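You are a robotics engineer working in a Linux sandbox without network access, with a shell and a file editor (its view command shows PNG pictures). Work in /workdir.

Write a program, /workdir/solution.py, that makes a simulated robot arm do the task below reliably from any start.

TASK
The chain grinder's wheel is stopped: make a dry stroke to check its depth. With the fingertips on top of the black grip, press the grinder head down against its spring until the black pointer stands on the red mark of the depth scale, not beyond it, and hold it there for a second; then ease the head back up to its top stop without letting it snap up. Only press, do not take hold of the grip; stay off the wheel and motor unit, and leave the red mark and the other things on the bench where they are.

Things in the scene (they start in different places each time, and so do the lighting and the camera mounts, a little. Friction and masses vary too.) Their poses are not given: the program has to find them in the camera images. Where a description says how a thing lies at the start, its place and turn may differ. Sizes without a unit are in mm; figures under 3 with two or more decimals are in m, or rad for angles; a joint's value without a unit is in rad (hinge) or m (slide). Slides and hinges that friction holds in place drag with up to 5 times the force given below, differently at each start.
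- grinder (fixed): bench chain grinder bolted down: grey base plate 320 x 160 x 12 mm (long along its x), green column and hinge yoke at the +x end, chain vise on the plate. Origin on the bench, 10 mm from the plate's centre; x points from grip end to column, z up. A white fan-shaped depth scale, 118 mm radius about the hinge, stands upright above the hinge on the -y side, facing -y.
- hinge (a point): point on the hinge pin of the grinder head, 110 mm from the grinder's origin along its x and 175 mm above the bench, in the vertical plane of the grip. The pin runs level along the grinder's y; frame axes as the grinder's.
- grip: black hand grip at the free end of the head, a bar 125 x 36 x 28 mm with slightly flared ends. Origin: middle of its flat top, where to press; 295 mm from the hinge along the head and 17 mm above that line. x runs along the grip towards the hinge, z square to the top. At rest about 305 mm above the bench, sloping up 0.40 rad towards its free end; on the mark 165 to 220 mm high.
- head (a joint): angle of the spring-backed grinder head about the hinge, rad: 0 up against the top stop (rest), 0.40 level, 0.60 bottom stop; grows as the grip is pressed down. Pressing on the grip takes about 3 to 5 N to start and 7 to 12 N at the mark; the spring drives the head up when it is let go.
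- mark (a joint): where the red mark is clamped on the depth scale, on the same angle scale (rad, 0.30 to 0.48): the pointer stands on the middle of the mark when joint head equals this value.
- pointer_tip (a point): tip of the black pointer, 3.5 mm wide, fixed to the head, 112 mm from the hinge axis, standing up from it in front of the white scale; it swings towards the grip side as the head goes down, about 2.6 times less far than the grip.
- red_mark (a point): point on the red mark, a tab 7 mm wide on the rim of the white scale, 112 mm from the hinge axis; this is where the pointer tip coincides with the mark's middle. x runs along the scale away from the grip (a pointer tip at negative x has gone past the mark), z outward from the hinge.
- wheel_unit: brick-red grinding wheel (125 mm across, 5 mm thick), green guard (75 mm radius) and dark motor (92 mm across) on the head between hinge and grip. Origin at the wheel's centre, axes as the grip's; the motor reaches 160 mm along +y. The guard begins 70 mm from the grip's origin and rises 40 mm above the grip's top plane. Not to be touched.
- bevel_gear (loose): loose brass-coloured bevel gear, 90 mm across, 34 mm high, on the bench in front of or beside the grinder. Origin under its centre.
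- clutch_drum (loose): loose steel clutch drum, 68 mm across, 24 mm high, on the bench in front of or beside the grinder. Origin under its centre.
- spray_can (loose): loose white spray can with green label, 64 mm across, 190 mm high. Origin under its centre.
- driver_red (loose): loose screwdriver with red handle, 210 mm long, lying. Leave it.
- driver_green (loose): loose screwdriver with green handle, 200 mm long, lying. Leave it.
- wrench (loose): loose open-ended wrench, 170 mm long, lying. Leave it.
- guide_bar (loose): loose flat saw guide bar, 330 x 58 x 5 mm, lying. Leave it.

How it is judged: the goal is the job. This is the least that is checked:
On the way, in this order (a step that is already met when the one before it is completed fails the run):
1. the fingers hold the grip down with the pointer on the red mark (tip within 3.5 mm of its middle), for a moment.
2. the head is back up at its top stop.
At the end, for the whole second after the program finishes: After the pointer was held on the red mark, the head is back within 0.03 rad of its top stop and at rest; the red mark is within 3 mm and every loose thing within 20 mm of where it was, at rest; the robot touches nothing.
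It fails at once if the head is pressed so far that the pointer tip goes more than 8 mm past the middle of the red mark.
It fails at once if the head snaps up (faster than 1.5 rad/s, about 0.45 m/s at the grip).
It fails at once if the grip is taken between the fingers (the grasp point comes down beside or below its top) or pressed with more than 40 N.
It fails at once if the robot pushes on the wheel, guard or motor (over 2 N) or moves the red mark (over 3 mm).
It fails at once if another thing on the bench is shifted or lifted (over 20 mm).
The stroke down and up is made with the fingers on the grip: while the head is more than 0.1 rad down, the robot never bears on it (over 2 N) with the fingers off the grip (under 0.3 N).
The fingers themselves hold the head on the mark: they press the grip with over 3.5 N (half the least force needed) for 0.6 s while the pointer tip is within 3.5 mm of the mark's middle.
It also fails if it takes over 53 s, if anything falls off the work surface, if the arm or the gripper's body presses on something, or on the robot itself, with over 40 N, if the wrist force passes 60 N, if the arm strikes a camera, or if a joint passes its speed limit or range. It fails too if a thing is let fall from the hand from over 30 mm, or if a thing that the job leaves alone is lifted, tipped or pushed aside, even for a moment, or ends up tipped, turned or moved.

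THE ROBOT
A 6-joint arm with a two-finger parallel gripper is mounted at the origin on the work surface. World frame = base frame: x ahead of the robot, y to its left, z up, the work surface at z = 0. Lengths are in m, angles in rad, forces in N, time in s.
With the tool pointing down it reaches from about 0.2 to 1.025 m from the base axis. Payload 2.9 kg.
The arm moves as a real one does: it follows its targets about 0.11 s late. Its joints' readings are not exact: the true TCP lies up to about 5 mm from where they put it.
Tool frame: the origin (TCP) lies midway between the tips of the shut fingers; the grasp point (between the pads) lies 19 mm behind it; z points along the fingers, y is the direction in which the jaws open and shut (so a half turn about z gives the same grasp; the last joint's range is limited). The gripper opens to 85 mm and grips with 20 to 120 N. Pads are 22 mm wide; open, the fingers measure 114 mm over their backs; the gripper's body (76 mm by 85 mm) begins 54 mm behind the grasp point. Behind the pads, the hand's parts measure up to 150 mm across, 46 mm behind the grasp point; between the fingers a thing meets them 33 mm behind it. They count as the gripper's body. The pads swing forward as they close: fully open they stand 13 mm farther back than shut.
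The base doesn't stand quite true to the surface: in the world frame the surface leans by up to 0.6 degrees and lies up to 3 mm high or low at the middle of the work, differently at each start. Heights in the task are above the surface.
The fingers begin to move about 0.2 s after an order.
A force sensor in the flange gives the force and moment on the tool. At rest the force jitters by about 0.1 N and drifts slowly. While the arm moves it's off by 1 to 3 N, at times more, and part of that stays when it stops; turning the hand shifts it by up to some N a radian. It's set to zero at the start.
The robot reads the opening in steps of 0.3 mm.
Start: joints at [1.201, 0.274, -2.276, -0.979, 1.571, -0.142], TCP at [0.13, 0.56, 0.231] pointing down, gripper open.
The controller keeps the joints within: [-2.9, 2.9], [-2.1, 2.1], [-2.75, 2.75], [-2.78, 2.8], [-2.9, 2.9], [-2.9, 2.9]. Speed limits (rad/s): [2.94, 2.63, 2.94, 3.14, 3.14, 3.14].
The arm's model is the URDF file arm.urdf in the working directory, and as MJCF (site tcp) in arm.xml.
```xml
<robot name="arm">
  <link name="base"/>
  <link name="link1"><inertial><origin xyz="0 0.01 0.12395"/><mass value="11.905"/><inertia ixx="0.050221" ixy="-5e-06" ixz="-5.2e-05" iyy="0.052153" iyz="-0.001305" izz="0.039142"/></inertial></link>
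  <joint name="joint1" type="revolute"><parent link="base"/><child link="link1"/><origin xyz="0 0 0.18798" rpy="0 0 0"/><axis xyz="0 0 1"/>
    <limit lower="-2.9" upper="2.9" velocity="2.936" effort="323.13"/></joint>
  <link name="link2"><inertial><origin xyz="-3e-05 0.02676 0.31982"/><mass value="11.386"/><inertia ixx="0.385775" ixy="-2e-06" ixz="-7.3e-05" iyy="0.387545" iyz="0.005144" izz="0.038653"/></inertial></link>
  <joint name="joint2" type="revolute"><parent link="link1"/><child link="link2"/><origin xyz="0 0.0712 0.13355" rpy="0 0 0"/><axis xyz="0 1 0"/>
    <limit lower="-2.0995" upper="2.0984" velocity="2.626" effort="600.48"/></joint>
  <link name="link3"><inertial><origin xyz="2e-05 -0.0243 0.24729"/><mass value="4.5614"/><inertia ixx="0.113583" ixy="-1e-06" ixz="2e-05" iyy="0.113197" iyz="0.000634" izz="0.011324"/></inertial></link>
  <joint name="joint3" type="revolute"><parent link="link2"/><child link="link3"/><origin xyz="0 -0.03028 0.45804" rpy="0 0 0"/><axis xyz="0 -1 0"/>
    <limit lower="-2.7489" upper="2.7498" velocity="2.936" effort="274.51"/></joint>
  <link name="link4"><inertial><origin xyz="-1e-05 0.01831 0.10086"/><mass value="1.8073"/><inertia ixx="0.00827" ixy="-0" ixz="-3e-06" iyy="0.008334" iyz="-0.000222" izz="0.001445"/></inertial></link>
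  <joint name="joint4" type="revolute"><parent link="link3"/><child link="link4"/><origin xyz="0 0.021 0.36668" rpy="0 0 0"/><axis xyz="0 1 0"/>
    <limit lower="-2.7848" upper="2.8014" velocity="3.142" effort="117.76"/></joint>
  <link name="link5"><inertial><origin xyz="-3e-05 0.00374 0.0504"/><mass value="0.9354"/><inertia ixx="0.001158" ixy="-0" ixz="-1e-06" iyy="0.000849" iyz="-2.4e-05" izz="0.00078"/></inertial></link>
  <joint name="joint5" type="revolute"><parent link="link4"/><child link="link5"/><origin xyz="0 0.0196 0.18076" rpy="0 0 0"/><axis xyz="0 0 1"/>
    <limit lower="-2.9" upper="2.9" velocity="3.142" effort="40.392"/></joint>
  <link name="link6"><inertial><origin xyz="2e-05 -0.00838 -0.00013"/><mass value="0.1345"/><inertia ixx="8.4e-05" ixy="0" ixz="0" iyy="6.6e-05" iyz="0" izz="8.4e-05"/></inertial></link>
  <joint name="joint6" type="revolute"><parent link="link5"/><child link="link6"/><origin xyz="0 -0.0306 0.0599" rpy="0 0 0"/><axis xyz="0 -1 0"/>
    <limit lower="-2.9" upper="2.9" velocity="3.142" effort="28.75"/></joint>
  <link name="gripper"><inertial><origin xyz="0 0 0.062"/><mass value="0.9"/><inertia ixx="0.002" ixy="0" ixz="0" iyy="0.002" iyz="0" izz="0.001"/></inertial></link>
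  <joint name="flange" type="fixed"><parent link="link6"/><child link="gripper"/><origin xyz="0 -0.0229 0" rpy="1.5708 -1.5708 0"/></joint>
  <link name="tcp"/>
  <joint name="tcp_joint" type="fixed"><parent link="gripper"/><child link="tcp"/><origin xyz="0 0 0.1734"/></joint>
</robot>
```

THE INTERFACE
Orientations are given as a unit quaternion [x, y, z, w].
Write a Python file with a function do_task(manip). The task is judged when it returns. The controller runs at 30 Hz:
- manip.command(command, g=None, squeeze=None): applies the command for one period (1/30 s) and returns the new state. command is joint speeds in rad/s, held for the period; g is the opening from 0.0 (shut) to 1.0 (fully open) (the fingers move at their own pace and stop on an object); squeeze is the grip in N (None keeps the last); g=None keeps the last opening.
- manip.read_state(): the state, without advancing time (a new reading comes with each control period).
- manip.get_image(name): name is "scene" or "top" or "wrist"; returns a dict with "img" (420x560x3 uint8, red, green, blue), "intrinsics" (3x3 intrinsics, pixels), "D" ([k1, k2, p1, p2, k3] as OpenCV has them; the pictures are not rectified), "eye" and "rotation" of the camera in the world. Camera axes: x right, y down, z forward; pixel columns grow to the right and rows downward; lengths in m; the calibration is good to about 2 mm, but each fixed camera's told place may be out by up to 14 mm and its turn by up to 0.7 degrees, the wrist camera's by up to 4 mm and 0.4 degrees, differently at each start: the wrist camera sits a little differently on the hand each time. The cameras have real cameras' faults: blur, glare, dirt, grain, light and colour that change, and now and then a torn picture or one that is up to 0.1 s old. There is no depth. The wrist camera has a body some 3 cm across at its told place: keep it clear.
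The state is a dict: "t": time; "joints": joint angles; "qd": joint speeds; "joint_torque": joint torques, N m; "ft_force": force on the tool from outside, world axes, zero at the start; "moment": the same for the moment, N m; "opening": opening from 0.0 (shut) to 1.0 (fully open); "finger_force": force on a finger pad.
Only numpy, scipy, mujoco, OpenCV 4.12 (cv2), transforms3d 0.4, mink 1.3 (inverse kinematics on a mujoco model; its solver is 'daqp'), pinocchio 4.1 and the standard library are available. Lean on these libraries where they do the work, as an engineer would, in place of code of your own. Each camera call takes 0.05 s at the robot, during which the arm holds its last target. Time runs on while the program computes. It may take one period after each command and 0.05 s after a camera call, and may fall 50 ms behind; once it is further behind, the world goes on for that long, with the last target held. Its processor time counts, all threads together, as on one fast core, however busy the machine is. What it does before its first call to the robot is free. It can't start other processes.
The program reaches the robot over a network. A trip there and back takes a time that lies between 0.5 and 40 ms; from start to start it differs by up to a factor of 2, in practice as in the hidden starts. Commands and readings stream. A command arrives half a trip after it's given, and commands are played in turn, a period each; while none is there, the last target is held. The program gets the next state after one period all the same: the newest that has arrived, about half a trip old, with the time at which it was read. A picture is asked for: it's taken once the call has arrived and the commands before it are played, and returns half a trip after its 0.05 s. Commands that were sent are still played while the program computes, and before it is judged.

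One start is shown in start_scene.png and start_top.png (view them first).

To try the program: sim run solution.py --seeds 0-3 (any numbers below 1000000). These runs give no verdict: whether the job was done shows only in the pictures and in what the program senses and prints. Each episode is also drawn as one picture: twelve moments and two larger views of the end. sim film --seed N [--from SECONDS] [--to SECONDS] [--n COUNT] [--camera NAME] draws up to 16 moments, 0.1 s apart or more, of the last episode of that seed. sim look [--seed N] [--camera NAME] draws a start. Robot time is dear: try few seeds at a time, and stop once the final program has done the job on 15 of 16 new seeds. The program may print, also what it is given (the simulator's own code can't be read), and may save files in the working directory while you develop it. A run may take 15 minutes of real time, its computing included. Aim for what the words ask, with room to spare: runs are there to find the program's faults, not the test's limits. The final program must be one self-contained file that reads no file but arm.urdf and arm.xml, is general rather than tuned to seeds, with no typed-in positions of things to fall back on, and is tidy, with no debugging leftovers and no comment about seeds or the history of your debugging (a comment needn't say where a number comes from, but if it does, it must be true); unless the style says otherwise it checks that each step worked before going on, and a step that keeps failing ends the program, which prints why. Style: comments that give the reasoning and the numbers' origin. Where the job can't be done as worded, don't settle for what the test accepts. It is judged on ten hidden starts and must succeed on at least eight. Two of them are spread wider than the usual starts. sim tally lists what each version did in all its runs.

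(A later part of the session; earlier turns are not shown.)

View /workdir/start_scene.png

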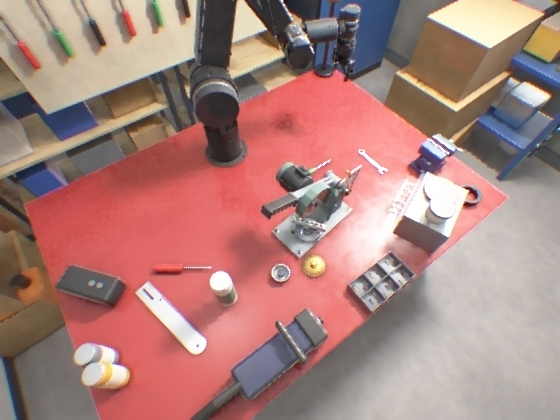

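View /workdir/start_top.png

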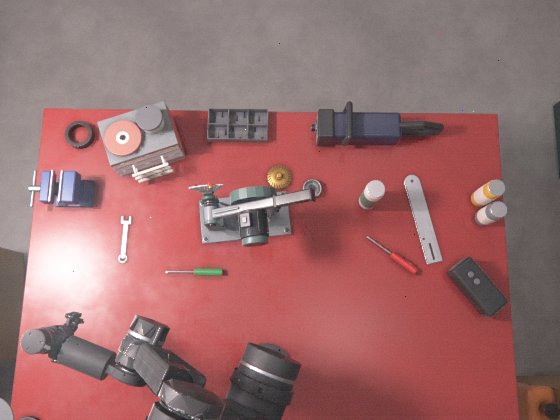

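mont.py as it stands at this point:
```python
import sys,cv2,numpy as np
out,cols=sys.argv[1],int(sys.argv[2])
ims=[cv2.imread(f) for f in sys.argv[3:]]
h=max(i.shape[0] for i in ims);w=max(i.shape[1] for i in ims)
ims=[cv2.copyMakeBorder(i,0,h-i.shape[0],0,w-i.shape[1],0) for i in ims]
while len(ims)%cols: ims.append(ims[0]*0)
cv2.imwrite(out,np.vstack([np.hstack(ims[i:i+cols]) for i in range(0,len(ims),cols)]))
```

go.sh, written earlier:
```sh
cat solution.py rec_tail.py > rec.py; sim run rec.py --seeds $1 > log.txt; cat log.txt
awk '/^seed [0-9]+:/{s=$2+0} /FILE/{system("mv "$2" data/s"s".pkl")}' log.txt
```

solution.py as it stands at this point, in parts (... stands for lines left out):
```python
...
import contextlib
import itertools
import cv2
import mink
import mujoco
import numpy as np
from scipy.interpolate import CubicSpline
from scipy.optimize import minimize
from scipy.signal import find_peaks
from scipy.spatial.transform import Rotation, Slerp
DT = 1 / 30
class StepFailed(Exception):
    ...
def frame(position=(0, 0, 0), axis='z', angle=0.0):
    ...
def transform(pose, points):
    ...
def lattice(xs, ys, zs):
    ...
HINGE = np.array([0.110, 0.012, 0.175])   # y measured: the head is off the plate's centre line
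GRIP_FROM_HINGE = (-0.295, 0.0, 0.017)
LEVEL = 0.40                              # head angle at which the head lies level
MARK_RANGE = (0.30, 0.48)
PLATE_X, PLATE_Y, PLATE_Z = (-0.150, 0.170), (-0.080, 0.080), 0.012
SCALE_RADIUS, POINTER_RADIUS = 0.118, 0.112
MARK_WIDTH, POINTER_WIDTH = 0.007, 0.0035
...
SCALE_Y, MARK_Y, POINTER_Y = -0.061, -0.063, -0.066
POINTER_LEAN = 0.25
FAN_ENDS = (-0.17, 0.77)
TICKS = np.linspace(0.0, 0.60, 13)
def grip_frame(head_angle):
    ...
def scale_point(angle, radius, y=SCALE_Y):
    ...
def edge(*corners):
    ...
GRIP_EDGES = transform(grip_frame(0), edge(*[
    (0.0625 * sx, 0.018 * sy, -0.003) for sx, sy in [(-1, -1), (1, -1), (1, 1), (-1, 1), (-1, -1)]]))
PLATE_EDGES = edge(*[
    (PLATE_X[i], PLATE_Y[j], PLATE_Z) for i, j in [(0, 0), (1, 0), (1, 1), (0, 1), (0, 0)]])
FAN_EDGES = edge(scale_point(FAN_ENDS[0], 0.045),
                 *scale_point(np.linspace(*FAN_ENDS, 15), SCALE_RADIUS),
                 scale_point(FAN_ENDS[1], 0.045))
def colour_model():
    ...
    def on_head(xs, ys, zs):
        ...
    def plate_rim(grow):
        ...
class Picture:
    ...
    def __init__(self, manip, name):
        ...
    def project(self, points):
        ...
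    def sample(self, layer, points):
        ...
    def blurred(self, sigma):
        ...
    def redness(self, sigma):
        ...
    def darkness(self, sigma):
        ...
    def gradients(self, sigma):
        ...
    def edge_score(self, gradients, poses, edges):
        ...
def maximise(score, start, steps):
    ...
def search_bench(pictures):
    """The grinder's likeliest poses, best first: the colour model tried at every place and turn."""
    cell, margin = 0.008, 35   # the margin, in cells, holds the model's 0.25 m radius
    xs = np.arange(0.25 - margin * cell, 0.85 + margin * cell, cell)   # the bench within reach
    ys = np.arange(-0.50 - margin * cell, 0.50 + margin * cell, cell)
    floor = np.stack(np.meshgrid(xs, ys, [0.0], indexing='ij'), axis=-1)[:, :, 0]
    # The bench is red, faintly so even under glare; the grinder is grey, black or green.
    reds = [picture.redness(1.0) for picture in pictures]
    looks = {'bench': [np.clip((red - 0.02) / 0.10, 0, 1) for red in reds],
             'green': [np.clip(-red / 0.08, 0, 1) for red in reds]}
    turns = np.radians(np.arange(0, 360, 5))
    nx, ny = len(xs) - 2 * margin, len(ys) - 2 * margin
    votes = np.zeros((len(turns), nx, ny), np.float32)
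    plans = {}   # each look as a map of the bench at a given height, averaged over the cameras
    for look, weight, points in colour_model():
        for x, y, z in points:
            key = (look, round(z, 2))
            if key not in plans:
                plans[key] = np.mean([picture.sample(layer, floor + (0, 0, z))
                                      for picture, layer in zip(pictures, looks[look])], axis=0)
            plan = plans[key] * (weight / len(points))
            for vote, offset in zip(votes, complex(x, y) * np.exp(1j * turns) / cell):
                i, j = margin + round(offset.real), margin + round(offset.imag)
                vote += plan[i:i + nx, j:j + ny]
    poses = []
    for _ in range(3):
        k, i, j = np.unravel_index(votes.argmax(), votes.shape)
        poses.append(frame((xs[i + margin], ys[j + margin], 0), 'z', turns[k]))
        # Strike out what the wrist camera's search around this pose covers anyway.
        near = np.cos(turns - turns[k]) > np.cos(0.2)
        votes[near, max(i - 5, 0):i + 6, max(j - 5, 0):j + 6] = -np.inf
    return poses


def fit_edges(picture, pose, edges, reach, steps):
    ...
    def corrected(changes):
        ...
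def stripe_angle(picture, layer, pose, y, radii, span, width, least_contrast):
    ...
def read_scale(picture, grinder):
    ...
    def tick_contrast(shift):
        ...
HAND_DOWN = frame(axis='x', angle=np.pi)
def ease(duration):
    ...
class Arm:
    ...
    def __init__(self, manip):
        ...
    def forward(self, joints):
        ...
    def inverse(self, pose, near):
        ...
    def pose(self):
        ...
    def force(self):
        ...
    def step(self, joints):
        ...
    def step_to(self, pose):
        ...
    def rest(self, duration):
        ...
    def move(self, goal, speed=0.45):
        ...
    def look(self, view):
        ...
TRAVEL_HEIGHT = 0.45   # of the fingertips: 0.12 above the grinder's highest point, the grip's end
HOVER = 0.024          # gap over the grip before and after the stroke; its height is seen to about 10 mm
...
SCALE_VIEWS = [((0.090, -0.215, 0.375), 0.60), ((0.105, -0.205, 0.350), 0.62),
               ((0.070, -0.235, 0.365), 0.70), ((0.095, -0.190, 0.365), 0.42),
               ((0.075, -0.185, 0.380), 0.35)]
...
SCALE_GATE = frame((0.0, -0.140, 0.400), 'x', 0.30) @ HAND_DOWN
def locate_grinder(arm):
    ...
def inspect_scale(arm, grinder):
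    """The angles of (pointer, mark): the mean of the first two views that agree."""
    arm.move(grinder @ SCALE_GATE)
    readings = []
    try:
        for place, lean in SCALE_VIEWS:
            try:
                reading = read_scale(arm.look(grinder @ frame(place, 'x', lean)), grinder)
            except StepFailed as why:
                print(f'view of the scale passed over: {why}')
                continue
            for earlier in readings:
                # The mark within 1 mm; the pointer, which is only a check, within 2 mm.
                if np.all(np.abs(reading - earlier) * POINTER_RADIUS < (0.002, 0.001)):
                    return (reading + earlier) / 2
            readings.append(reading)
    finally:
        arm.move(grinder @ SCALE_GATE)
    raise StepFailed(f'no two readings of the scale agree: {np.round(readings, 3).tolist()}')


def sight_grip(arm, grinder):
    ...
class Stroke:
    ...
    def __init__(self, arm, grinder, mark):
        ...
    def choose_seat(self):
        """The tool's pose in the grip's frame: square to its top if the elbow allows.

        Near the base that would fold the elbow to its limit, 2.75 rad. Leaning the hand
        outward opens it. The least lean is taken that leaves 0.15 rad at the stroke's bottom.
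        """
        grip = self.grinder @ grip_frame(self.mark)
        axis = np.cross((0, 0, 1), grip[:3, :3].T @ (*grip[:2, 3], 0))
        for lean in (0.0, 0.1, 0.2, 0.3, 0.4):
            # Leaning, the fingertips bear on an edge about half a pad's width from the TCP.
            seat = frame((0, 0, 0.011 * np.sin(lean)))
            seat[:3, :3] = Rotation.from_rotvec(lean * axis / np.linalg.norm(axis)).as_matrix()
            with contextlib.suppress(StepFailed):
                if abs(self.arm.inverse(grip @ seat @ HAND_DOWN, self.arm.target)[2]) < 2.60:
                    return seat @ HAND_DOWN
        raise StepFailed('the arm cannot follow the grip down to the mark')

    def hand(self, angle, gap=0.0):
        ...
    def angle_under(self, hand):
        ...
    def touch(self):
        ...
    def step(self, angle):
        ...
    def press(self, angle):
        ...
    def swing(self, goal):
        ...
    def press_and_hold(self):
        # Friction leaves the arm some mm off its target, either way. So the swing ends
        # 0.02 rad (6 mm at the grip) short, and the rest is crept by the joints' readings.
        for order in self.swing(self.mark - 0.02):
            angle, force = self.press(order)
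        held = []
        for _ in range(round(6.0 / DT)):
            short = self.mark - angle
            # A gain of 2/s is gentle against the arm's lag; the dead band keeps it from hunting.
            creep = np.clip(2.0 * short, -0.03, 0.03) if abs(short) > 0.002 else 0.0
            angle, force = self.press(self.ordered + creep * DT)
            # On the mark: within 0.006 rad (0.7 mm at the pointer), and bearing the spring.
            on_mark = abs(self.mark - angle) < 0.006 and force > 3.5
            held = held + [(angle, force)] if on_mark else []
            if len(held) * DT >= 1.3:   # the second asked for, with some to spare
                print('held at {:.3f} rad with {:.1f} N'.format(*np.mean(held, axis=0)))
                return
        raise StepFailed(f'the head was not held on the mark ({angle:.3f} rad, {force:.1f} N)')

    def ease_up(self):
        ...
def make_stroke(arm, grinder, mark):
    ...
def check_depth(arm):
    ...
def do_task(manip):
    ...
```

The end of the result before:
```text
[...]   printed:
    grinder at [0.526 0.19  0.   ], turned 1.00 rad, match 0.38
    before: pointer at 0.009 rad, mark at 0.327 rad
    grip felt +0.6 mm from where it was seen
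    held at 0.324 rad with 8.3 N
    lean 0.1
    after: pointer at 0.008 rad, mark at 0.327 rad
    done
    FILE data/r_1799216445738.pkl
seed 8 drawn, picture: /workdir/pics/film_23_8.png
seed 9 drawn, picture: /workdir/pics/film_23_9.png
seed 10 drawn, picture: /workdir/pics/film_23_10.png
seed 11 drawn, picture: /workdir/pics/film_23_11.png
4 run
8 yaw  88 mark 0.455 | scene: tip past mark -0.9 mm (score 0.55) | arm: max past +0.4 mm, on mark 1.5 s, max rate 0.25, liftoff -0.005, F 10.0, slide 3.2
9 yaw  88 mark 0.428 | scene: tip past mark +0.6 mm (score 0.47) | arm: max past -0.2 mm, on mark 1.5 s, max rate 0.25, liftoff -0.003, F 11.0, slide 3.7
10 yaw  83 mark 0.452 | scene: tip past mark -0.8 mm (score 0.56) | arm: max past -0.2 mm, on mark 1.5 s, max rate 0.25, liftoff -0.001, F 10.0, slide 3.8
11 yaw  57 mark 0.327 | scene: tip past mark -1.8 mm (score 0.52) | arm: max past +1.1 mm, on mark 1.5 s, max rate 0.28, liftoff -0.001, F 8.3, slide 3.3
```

```bash
cd /workdir; python3 - <<'E'
import pickle,numpy as np
for k in (1,2,3,4,5,8,9,10,11): print(k,min(x['joints'][2] for x in pickle.load(open(f'data/s{k}.pkl','rb'))['st']).round(3),end='; ')
s=open('solution.py').read()
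def rep(a,b):
    global s
    assert s.count(a)==1,a
    s=s.replace(a,b)
rep("The least lean is taken that leaves 0.15 rad at the stroke's bottom.\n","The least lean is taken that leaves 0.15 rad at the stroke's bottom.\n        Past 0.4 rad the camera would near the motor, so there the elbow has to make do with less.\n")
rep("for lean in (0.0, 0.1, 0.2, 0.3, 0.4):","for lean, fold in [(0.0, 2.60), (0.1, 2.60), (0.2, 2.60), (0.3, 2.60), (0.4, 2.72)]:")
rep("[2]) < 2.60:","[2]) < fold:")
open('solution.py','w').write(s)
E
echo; OMP_NUM_THREADS=1 python3 t_reach.py | grep FAIL
for s in $(seq 20 39); do f=$(sim look --seed $s --camera top | cut -d' ' -f2); python3 -c "
import cv2;i=cv2.imread('$f')[90:380,100:420].copy();cv2.putText(i,'$s',(5,280),0,.8,(0,255,255),2);cv2.imwrite('data/l$s.png',i)"; done; python3 mont.py m1.png 5 data/l{20..39}.png
```

View /workdir/m1.png

```bash
cd /workdir; sed -n '225,420p' solution.py; tail -40 solution.py
```

```text
1 -2.35; 2 -2.715; 3 -2.646; 4 -2.704; 5 -2.635; 8 -2.516; 9 -2.429; 10 -2.366; 11 -2.561; 
(0.42, 0.15, 35) FAIL seat
(0.6, 0.4, 115) FAIL over
(0.65, 0.32, 115) FAIL over
(0.65, 0.4, 100) FAIL over
(0.65, 0.4, 115) FAIL over
```

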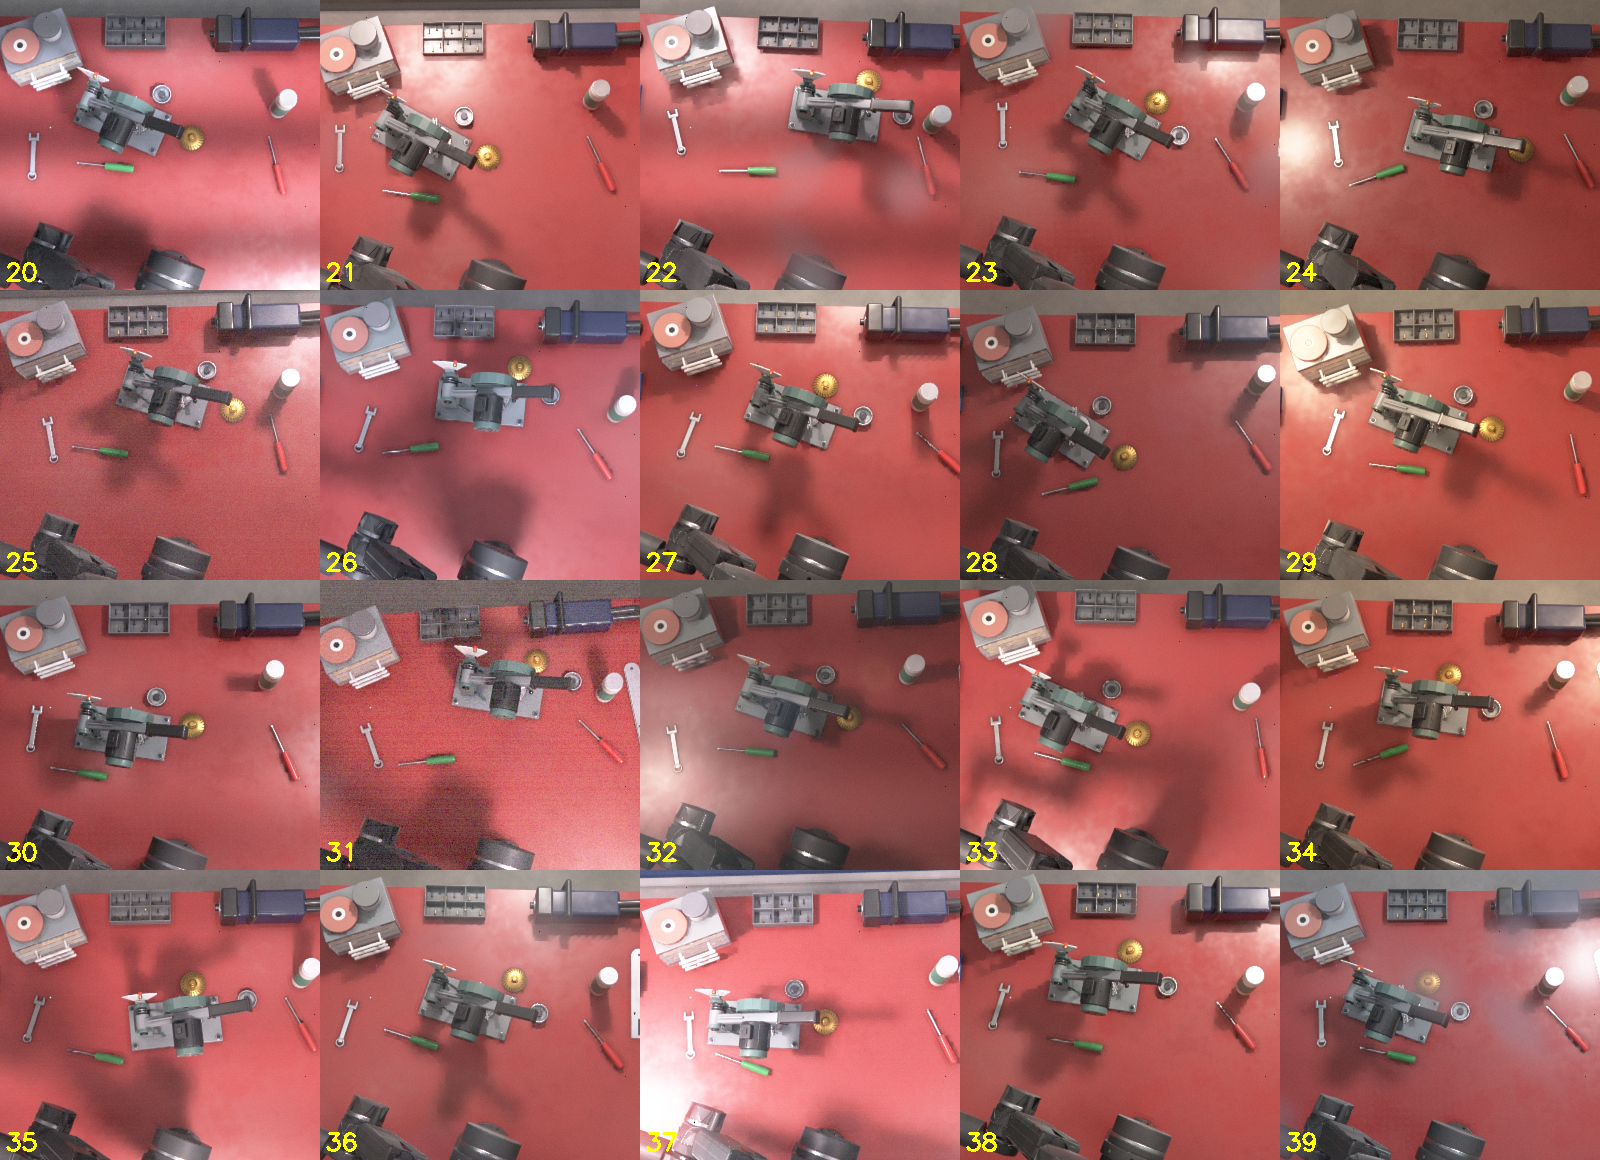

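```text
    def corrected(changes):
        full = np.zeros((len(changes), 4))
        full[:, free] = changes
        moves = np.tile(np.eye(4), (len(changes), 1, 1))
        moves[:, :3, :3] = Rotation.from_euler('z', full[:, 3:]).as_matrix()
        moves[:, :3, 3] = full[:, :3]
        return pose @ moves

    grid = np.array(list(itertools.product(*[np.arange(-r, r + s / 2, s)
                                             for r, s in zip(reach, steps)])))
    start = grid[picture.edge_score(picture.gradients(2.0), corrected(grid), edges).argmax()]
    sharp = picture.gradients(1.0)
    change, score = maximise(lambda c: picture.edge_score(sharp, corrected([c]), edges)[0],
                             start, steps)
    return corrected([change])[0], score


def stripe_angle(picture, layer, pose, y, radii, span, width, least_contrast):
    """Head angle of the middle of the strongest radial stripe of about this width, or None."""
    step = 0.001
    angles = np.arange(*span, step)
    points = transform(pose, scale_point(angles[:, None], np.linspace(*radii, 12), y))
    expected = width / np.mean(radii) / step
    # The middle is taken between the two flanks at half height, which blur does not shift.
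    peaks, shape = find_peaks(picture.sample(layer, points).mean(axis=1), wlen=4 * expected,
                              prominence=least_contrast, width=(0.6 * expected, 1.9 * expected))
    if not len(peaks):
        return None
    best = shape['prominences'].argmax()
    return span[0] + step * (shape['left_ips'][best] + shape['right_ips'][best]) / 2


def read_scale(picture, grinder):
    """The angles of (pointer, mark) in a picture of the scale's face, with the head up."""
    # The fan's outline settles which tick is which ...
    pose, outline = fit_edges(picture, grinder, FAN_EDGES,
                              (0.016, 0.008, 0.016, 0), (0.002, 0.004, 0.002, 0))
    # ... and the ticks, dark against the gaps beside them, then fix the scale exactly.
    # All cover the radii 95 to 103 mm (measured); the pointer hides or shades the first two.
    darkness = picture.darkness(0.7)
    ticks, left, right = (scale_point(TICKS[2:, None] + aside, np.linspace(0.095, 0.103, 9))
                          for aside in (0, -0.02, 0.02))

    def tick_contrast(shift):
        moved = pose @ frame((shift[0], 0, 0))
        on, a, b = (picture.sample(darkness, transform(moved, p)).mean(axis=1)
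                    for p in (ticks, left, right))
        # The ticks that the mark covers or borders are the outliers at both ends.
        return np.sort(on - (a + b) / 2)[2:-2].mean()

    shift, contrast = maximise(tick_contrast, np.zeros(1), np.array([0.0005]))
    if outline < 0.3 or contrast < 0.02 or abs(shift[0]) > 0.002:   # ticks are 5 mm apart
        raise StepFailed(f'scale not made out (outline {outline:.2f}, ticks {contrast:.2f})')
    pose = pose @ frame((shift[0], 0, 0))
    # Both are read between the ticks and the rim, where the scale behind them is blank.
    mark = stripe_angle(picture, picture.redness(0.7), pose, MARK_Y, (0.104, 0.114),
                        (0.15, 0.63), MARK_WIDTH, 0.04)
    pointer = stripe_angle(picture, darkness, pose, POINTER_Y, (0.104, 0.109),
                           (-0.13, 0.25), POINTER_WIDTH, 0.08)
    if mark is None or not MARK_RANGE[0] - 0.03 < mark < MARK_RANGE[1] + 0.03:
        raise StepFailed('no red mark where the scale should have it')
    if pointer is None:
        raise StepFailed('no pointer near the start of the scale')
    return np.array([pointer, mark])


# ---------------------------------------------------------------- moving

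# Fingers down, jaws across the grinder, the wrist camera on the side of the hinge.
HAND_DOWN = frame(axis='x', angle=np.pi)


def ease(duration):
    """Minimum-jerk progress from 0 to 1, a value per period. Its top speed is 1.875 / duration."""
    u = np.linspace(0, 1, int(duration / DT) + 2)[1:]
    return u ** 3 * (10 - 15 * u + 6 * u * u)


class Arm:
    """Turns tool poses into joint speeds, and keeps track of the controller's joint target."""

    def __init__(self, manip):
        model = mujoco.MjModel.from_xml_path('arm.xml')
        self.configuration = mink.Configuration(model)
        self.limits = [mink.ConfigurationLimit(model)]
        self.task = mink.FrameTask('tcp', 'site', position_cost=1.0, orientation_cost=0.3)
        self.manip = manip
        self.state = manip.read_state()
        self.target = np.array(self.state['joints'], float)
        self.camera = transform(np.linalg.inv(self.pose()), manip.get_image('wrist')['eye'])

    def forward(self, joints):
        self.configuration.update(np.array(joints))
        return self.configuration.get_transform_frame_to_world('tcp', 'site').as_matrix()

    def inverse(self, pose, near):
        self.configuration.update(near)
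        self.task.set_target(mink.SE3.from_matrix(pose))
        for _ in range(30):
            if np.linalg.norm(self.task.compute_error(self.configuration)) < 1e-5:
                return self.configuration.q.copy()
            step = mink.solve_ik(self.configuration, [self.task], 1.0, 'daqp', 1e-6,
                                 limits=self.limits)
            self.configuration.integrate_inplace(step, 1.0)
        raise StepFailed(f'the hand cannot reach {pose[:3, 3].round(3)}')

    def pose(self):
        """The tool's pose by the joints' readings."""
        return self.forward(self.state['joints'])

    def force(self):
        return np.array(self.state['ft_force'])

    def step(self, joints):
        """One period towards a joint target. The fingers stay shut, so they can take hold of nothing."""
        self.state = self.manip.command((joints - self.target) / DT, g=0.0)
        self.target = joints

    def step_to(self, pose):
        self.step(self.inverse(pose, self.target))

    def rest(self, duration):
        """Stand still. Returns the mean force over the later half of the time."""
        forces = []
        for _ in range(round(duration / DT)):
            self.step(self.target)
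            forces.append(self.force())
        return np.mean(forces[len(forces) // 2:], axis=0)

    def move(self, goal, speed=0.45):
        """Straight move through free space. It is planned whole, so a goal out of reach moves nothing."""
        start = self.forward(self.target)
        turn = Slerp([0, 1], Rotation.from_matrix([start[:3, :3], goal[:3, :3]]))
        knots = np.linspace(0, 1, 13)
        joints = [self.target]
        for u in knots[1:]:
            pose = (1 - u) * start + u * goal
            pose[:3, :3] = turn(u).as_matrix()
            joints.append(self.inverse(pose, joints[-1]))
        path = CubicSpline(knots, joints)
        # No joint goes faster than 1.5 rad/s, a little over half the lowest limit.
        least = max(np.linalg.norm((goal - start)[:3, 3]) / speed, np.abs(path(knots, 1)).max() / 1.5)
        before = self.force()
        for u in ease(max(0.6, 1.875 * least)):
            self.step(path(u))
            if np.linalg.norm(self.force() - before) > 20:   # moving and turning give a few N
                for back in ease(1.0):
                    self.step(path(u - back * min(u, 0.3)))
                raise StepFailed('the hand met something on its way')

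    def look(self, view):
        """Put the wrist camera at a frame's origin, the fingers along its -z, and take a picture."""
        self.move(view @ HAND_DOWN @ frame(-self.camera))
        self.rest(0.5)   # the arm is 0.11 s late, a picture up to 0.1 s, and it has to settle
        return Picture(self.manip, 'wrist')


# ---------------------------------------------------------------- the job

TRAVEL_HEIGHT = 0.45   # of the fingertips: 0.12 above the grinder's highest point, the grip's end
HOVER = 0.024          # gap over the grip before and after the stroke; its height is seen to about 10 mm
# Wrist camera places in front of the scale, and the hand's lean towards it. Each is about in
# line with the mark, against parallax, and keeps the hand 60 mm off the grinder and above the
# tallest loose thing. They differ, so that glare or dirt on the lens cannot spoil them all.
SCALE_VIEWS = [((0.090, -0.215, 0.375), 0.60), ((0.105, -0.205, 0.350), 0.62),
               ((0.070, -0.235, 0.365), 0.70), ((0.095, -0.190, 0.365), 0.42),
               ((0.075, -0.185, 0.380), 0.35)]
# The fingertips' way in and out of those views: high enough to pass over the guard and the scale.
SCALE_GATE = frame((0.0, -0.140, 0.400), 'x', 0.30) @ HAND_DOWN


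def locate_grinder(arm):
    guesses = search_bench([Picture(arm.manip, name) for name in ('top', 'scene')])
    raised = arm.pose()
    raised[2, 3] = TRAVEL_HEIGHT
    arm.move(raised)
    edges = np.vstack([PLATE_EDGES, GRIP_EDGES, FAN_EDGES])
    for guess in guesses:
        # From above the scale's side, grip and fan are in view and the head hides little of the plate.
        picture = arm.look(guess @ frame((-0.02, -0.19, 0.60), 'x', 0.30))
        # The fixed cameras' errors, 14 mm and 0.7 degrees at 1.9 m, add up to nearly 40 mm.
        grinder, score = fit_edges(picture, guess, edges,
                                   (0.04, 0.04, 0, 0.18), (0.005, 0.005, 0.003, 0.03))
        print(f'grinder at {grinder[:3, 3].round(3)}, turned '
              f'{np.arctan2(grinder[1, 0], grinder[0, 0]):.2f} rad, match {score:.2f}')
        # A true match scores about 0.4, as the head and the column hide part of the plate.
        if score > 0.3 and abs(grinder[2, 3]) < 0.02:
            return grinder
    raise StepFailed('the grinder was not found')


def inspect_scale(arm, grinder):
    """The angles of (pointer, mark): the mean of the first two views that agree."""
    arm.move(grinder @ SCALE_GATE)
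    readings = []
    try:
    try:
        stroke.press_and_hold()
    finally:   # whatever went wrong, the head is never let go of while it is down
        stroke.ease_up()
        arm.move(stroke.hand(0, 0.11))   # clear of the guard, which rises 40 mm


def check_depth(arm):
    grinder = locate_grinder(arm)
    pointer, mark = inspect_scale(arm, grinder)
    print(f'before: pointer at {pointer:.3f} rad, mark at {mark:.3f} rad')
    if abs(pointer) > 0.025:   # half a tick: this also shows that the ticks were counted right
        raise StepFailed('the pointer does not stand at zero')
    try:
        make_stroke(arm, grinder, mark)
    except StepFailed as why:
        if arm.state['t'] > 30:   # a stroke takes up to 22 s of the 53 s allowed
            raise
        print(f'trying the stroke again: {why}')
        make_stroke(arm, grinder, mark)
    if arm.state['t'] > 42:       # reading the scale takes up to 10 s
        print('stroke made, but no time is left to check the scale')
        return
    pointer_after, mark_after = inspect_scale(arm, grinder)
    print(f'after: pointer at {pointer_after:.3f} rad, mark at {mark_after:.3f} rad')
    if abs(pointer_after - pointer) > 0.02:
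        raise StepFailed('the head is not back at its top stop')
    if abs(mark_after - mark) > 0.02:
        raise StepFailed('the red mark has moved')
    print('done')


def do_task(manip):
    cv2.setNumThreads(1)   # all threads' time counts, so more of them gain nothing
    arm = Arm(manip)
    try:
        check_depth(arm)
    except StepFailed as why:
        print(f'stopped: {why}')
    arm.rest(0.3)
```

```bash
cd /workdir; sed -i 's/and keeps the hand 60 mm off the grinder/and keeps the hand some 50 mm off the grinder/' solution.py
for s in 21-22 28 31; do bash go.sh $s | grep -v -E "FILE|^[0-9] run"; done; python3 verify4.py 21 22 28 31; python3 verify.py 21 22 28 31 >/dev/null; OMP_NUM_THREADS=1 python3 t_stress.py 8 9 10 11 21 22 28 31
```

View /workdir/m1.png

View /workdir/m2.png

```text
seed 21: ran (32.25 s, 0.2 s of it while the program computed)
  peaks (forces smoothed over 0.04 s; joint_speed as a share of its limit): {'wrist_N': 13.61, 'joint_speed': 0.42}
  printed:
    grinder at [0.514 0.22  0.004], turned 1.05 rad, match 0.42
    before: pointer at 0.004 rad, mark at 0.413 rad
    grip felt -6.5 mm from where it was seen
    held at 0.411 rad with 10.2 N
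    lean 0.2
    after: pointer at 0.004 rad, mark at 0.413 rad
    done
seed 22: ran (33.62 s, 0.22 s of it while the program computed)
  peaks (forces smoothed over 0.04 s; joint_speed as a share of its limit): {'wrist_N': 12.56, 'joint_speed': 0.42}
  printed:
    grinder at [ 0.59  -0.077  0.001], turned 1.45 rad, match 0.47
    before: pointer at 0.006 rad, mark at 0.384 rad
    grip felt -2.5 mm from where it was seen
    held at 0.382 rad with 8.7 N
    lean 0.0
    after: pointer at 0.006 rad, mark at 0.384 rad
    done
seed 21 drawn, picture: /workdir/pics/film_25_21.png
seed 22 drawn, picture: /workdir/pics/film_25_22.png
seed 28: ran (29.97 s, 0.27 s of it while the program computed)
  peaks (forces smoothed over 0.04 s; joint_speed as a share of its limit): {'wrist_N': 13.2, 'joint_speed': 0.42}
  printed:
    grinder at [0.516 0.266 0.002], turned 1.01 rad, match 0.43
    before: pointer at 0.005 rad, mark at 0.311 rad
    grip felt -0.2 mm from where it was seen
    held at 0.309 rad with 9.1 N
    lean 0.1
    after: pointer at 0.005 rad, mark at 0.311 rad
    done
seed 28 drawn, picture: /workdir/pics/film_26_28.png
seed 31: ran (34.96 s, 0.22 s of it while the program computed)
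  peaks (forces smoothed over 0.04 s; joint_speed as a share of its limit): {'wrist_N': 14.31, 'joint_speed': 0.42}
  printed:
    grinder at [ 0.618 -0.051  0.002], turned 1.31 rad, match 0.38
    before: pointer at 0.003 rad, mark at 0.420 rad
    grip felt -0.1 mm from where it was seen
    held at 0.418 rad with 10.9 N
    lean 0.0
    after: pointer at 0.001 rad, mark at 0.421 rad
    done
seed 31 drawn, picture: /workdir/pics/film_27_31.png
21 yaw  60 mark 0.413 | scene: tip past mark +0.3 mm (score 0.55) | arm: max past +0.6 mm, on mark 1.5 s, max rate 0.29, liftoff -0.003, F 10.2, slide 2.6
22 yaw  83 mark 0.384 | scene: tip past mark -2.4 mm (score 0.34) | arm: max past -0.1 mm, on mark 1.5 s, max rate 0.25, liftoff -0.003, F 8.7, slide 4.1
28 yaw  58 mark 0.311 | scene: tip past mark -0.1 mm (score 0.45) | arm: max past +0.9 mm, on mark 1.5 s, max rate 0.30, liftoff -0.004, F 9.1, slide 3.2
31 yaw  75 mark 0.420 | scene: tip past mark +1.7 mm (score 0.48) | arm: max past -0.1 mm, on mark 1.5 s, max rate 0.25, liftoff -0.004, F 10.8, slide 4.9
8 coarse [19.6   0.05] over err 0.8 min sc 0.38 wrong 0.42 | ptr>.025 0 med 0.004 mark max 0.0032 {} | grip [ 0.4   0.4   3.18 -0.61]
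9 coarse [17.31  0.05] over err 1.6 min sc 0.35 wrong 0.28 | ptr>.025 0 med 0.005 mark max 0.0035 {} | grip [ 0.81  0.11  6.27 -0.56]
10 coarse [16.35  0.05] over err 1.1 min sc 0.40 wrong 0.23 | ptr>.025 0 med 0.006 mark max 0.0047 {} | grip [ 1.65  0.44  4.43 -0.54]
11 coarse [22.65  0.05] over err 5.4 min sc 0.37 wrong 0.38 | ptr>.025 0 med 0.007 mark max 0.0023 {} | grip [ 0.68  0.14  1.84 -0.67]
21 coarse [17.74  0.  ] over err 1.0 min sc 0.36 wrong 0.27 | ptr>.025 0 med 0.005 mark max 0.0036 {} | grip [ 1.62  0.28  6.52 -0.49]
22 coarse [9.65 0.05] over err 2.9 min sc 0.38 wrong 0.45 | ptr>.025 0 med 0.006 mark max 0.0034 {} | grip [ 1.4   0.45  5.94 -0.48]
28 coarse [20.78  0.03] over err 2.8 min sc 0.31 wrong 0.27 | ptr>.025 0 med 0.006 mark max 0.0026 {} | grip [ 3.17  0.78  5.35 -0.47]
31 coarse [25.36  0.09] over err 1.5 min sc 0.33 wrong 0.25 | ptr>.025 0 med 0.004 mark max 0.0030 {} | grip [ 0.24  0.51  1.27 -0.57]
```

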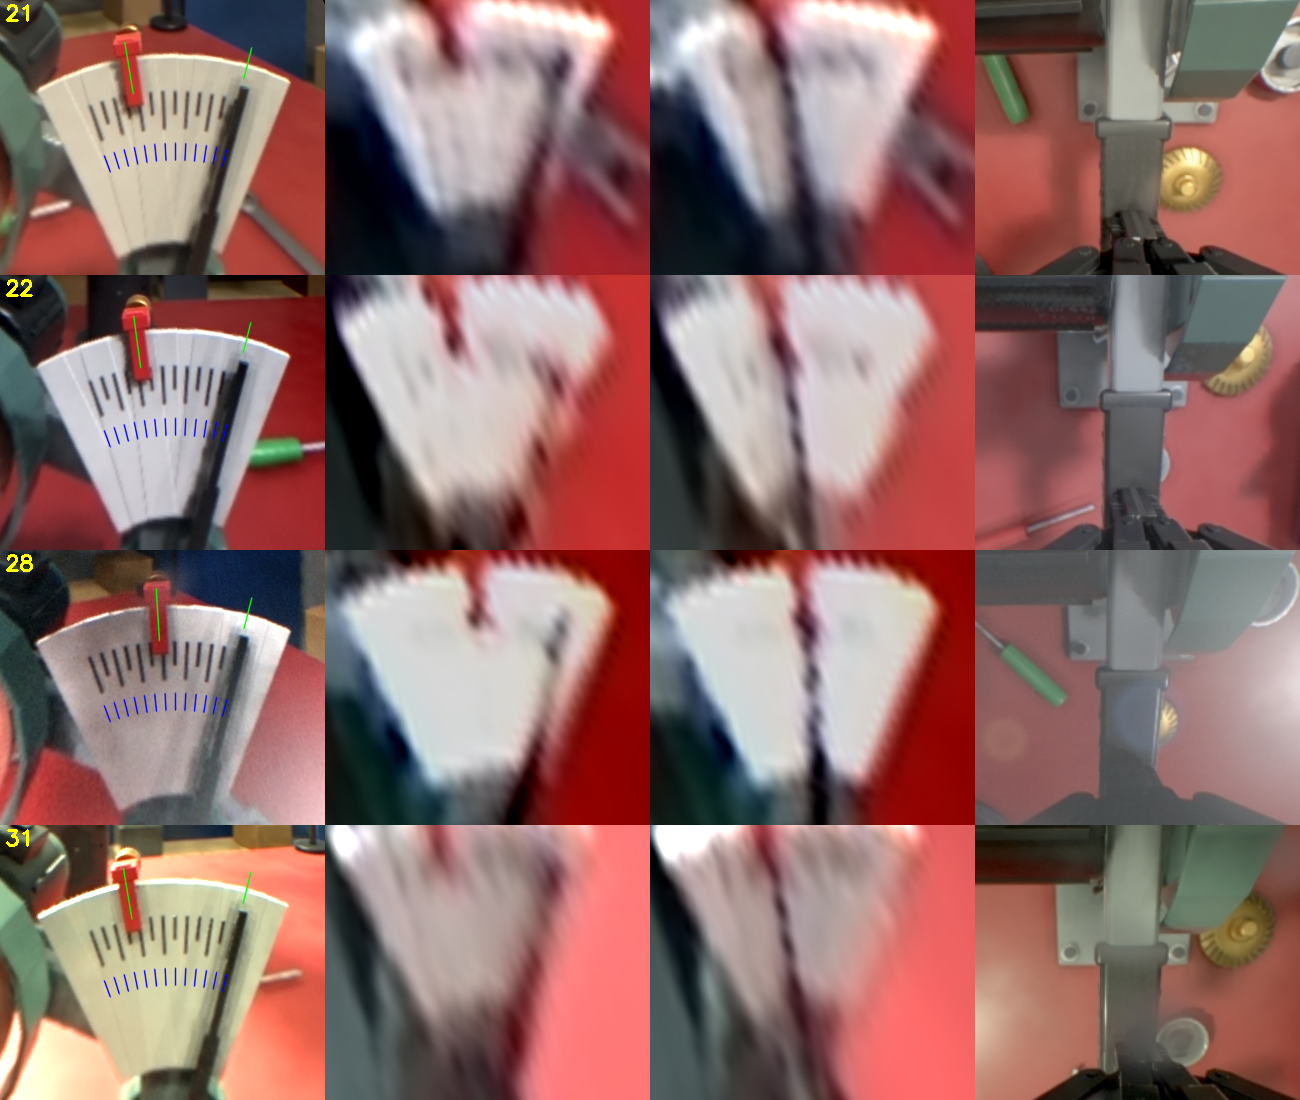

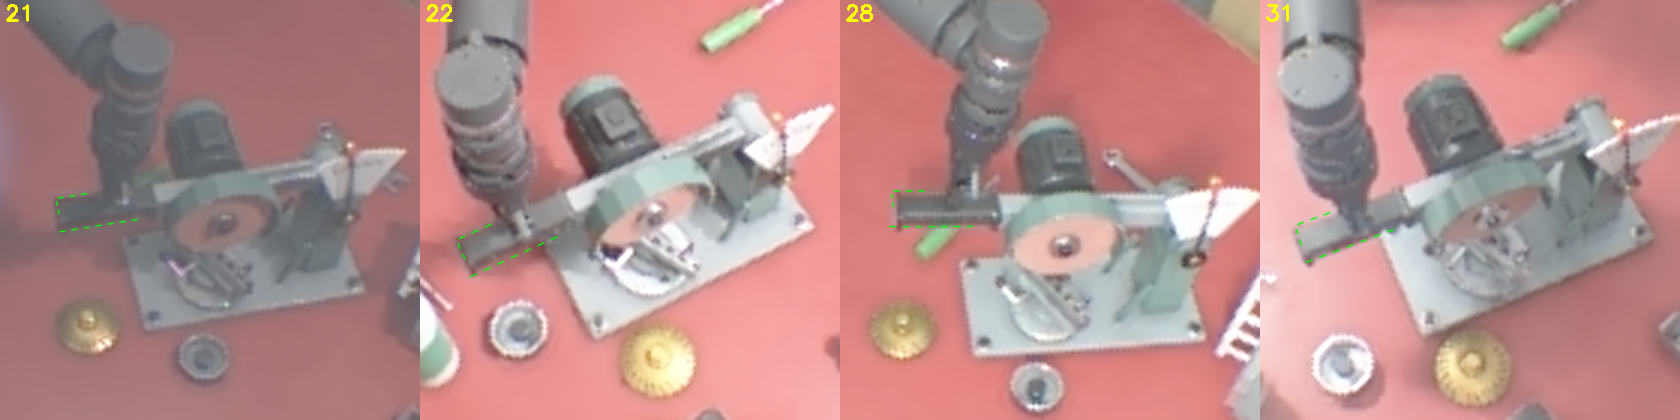

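```bash
cd /workdir; python3 - <<'E'
s=open('solution.py').read()
def rep(a,b):
    global s
    assert s.count(a)==1,a
    s=s.replace(a,b)
rep('''    for guess in guesses:
        # From above the scale's side, grip and fan are in view and the head hides little of the plate.
        picture = arm.look(guess @ frame((-0.02, -0.19, 0.60), 'x', 0.30))
''','''    for guess, view in itertools.product(guesses, OVERVIEWS):
        try:
            picture = arm.look(guess @ view)
        except StepFailed as why:
            print(f'view of the grinder passed over: {why}')
            continue
''')
rep("# Wrist camera places in front of the scale,","""# Wrist camera poses above the scale's side, where grip and fan are in view and the head hides
# little of the plate. The second is for when glare spoils the first.
OVERVIEWS = [frame((-0.02, -0.19, 0.60), 'x', 0.30), frame((-0.01, -0.25, 0.56), 'x', 0.42)]
# Wrist camera places in front of the scale,""")
rep("    for _ in range(3):\n        k, i, j","    for _ in range(2):\n        k, i, j")
rep("The grinder's likeliest poses, best first:","The grinder's two likeliest poses:")
rep("""                print('held at {:.3f} rad with {:.1f} N'.format(*np.mean(held, axis=0)))
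""","""                angle, force = np.mean(held, axis=0)
                print(f"held at {angle:.3f} rad with {force:.1f} N until {self.arm.state['t']:.1f} s")
""")
open('solution.py','w').write(s)
t=s.replace("product(guesses, OVERVIEWS)","product(guesses, OVERVIEWS[::-1])").replace("[(0.0, 2.60), (0.1, 2.60), (0.2, 2.60), (0.3, 2.60), (0.4, 2.72)]","[(0.4, 2.72)]").replace("in SCALE_VIEWS:","in SCALE_VIEWS[::-1]:")
open('rec.py','w').write(t+open('rec_tail.py').read())
E
sim run rec.py --seeds 21 | tee log.txt; mv $(awk '/FILE/{print $2}' log.txt) data/s921.pkl; python3 verify4.py 921; python3 verify.py 921 > /dev/null; python3 mont.py m1.png 1 m1.png m2.png
```

View /workdir/m1.png

```text
seed 21: ran (32.3 s, 0.18 s of it while the program computed)
  peaks (forces smoothed over 0.04 s; joint_speed as a share of its limit): {'wrist_N': 13.4, 'joint_speed': 0.42}
  printed:
    grinder at [0.515 0.22  0.005], turned 1.04 rad, match 0.42
    before: pointer at 0.005 rad, mark at 0.413 rad
    grip felt -5.9 mm from where it was seen
    held at 0.411 rad with 9.9 N until 21.4 s
    lean 0.4
    after: pointer at 0.005 rad, mark at 0.412 rad
    done
    FILE data/r_1799217342313.pkl
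seed 21 drawn, picture: /workdir/pics/film_28_21.png
1 run
921 yaw  60 mark 0.413 | scene: tip past mark +0.9 mm (score 0.55) | arm: max past +0.1 mm, on mark 1.5 s, max rate 0.31, liftoff -0.004, F 9.9, slide 3.1
```

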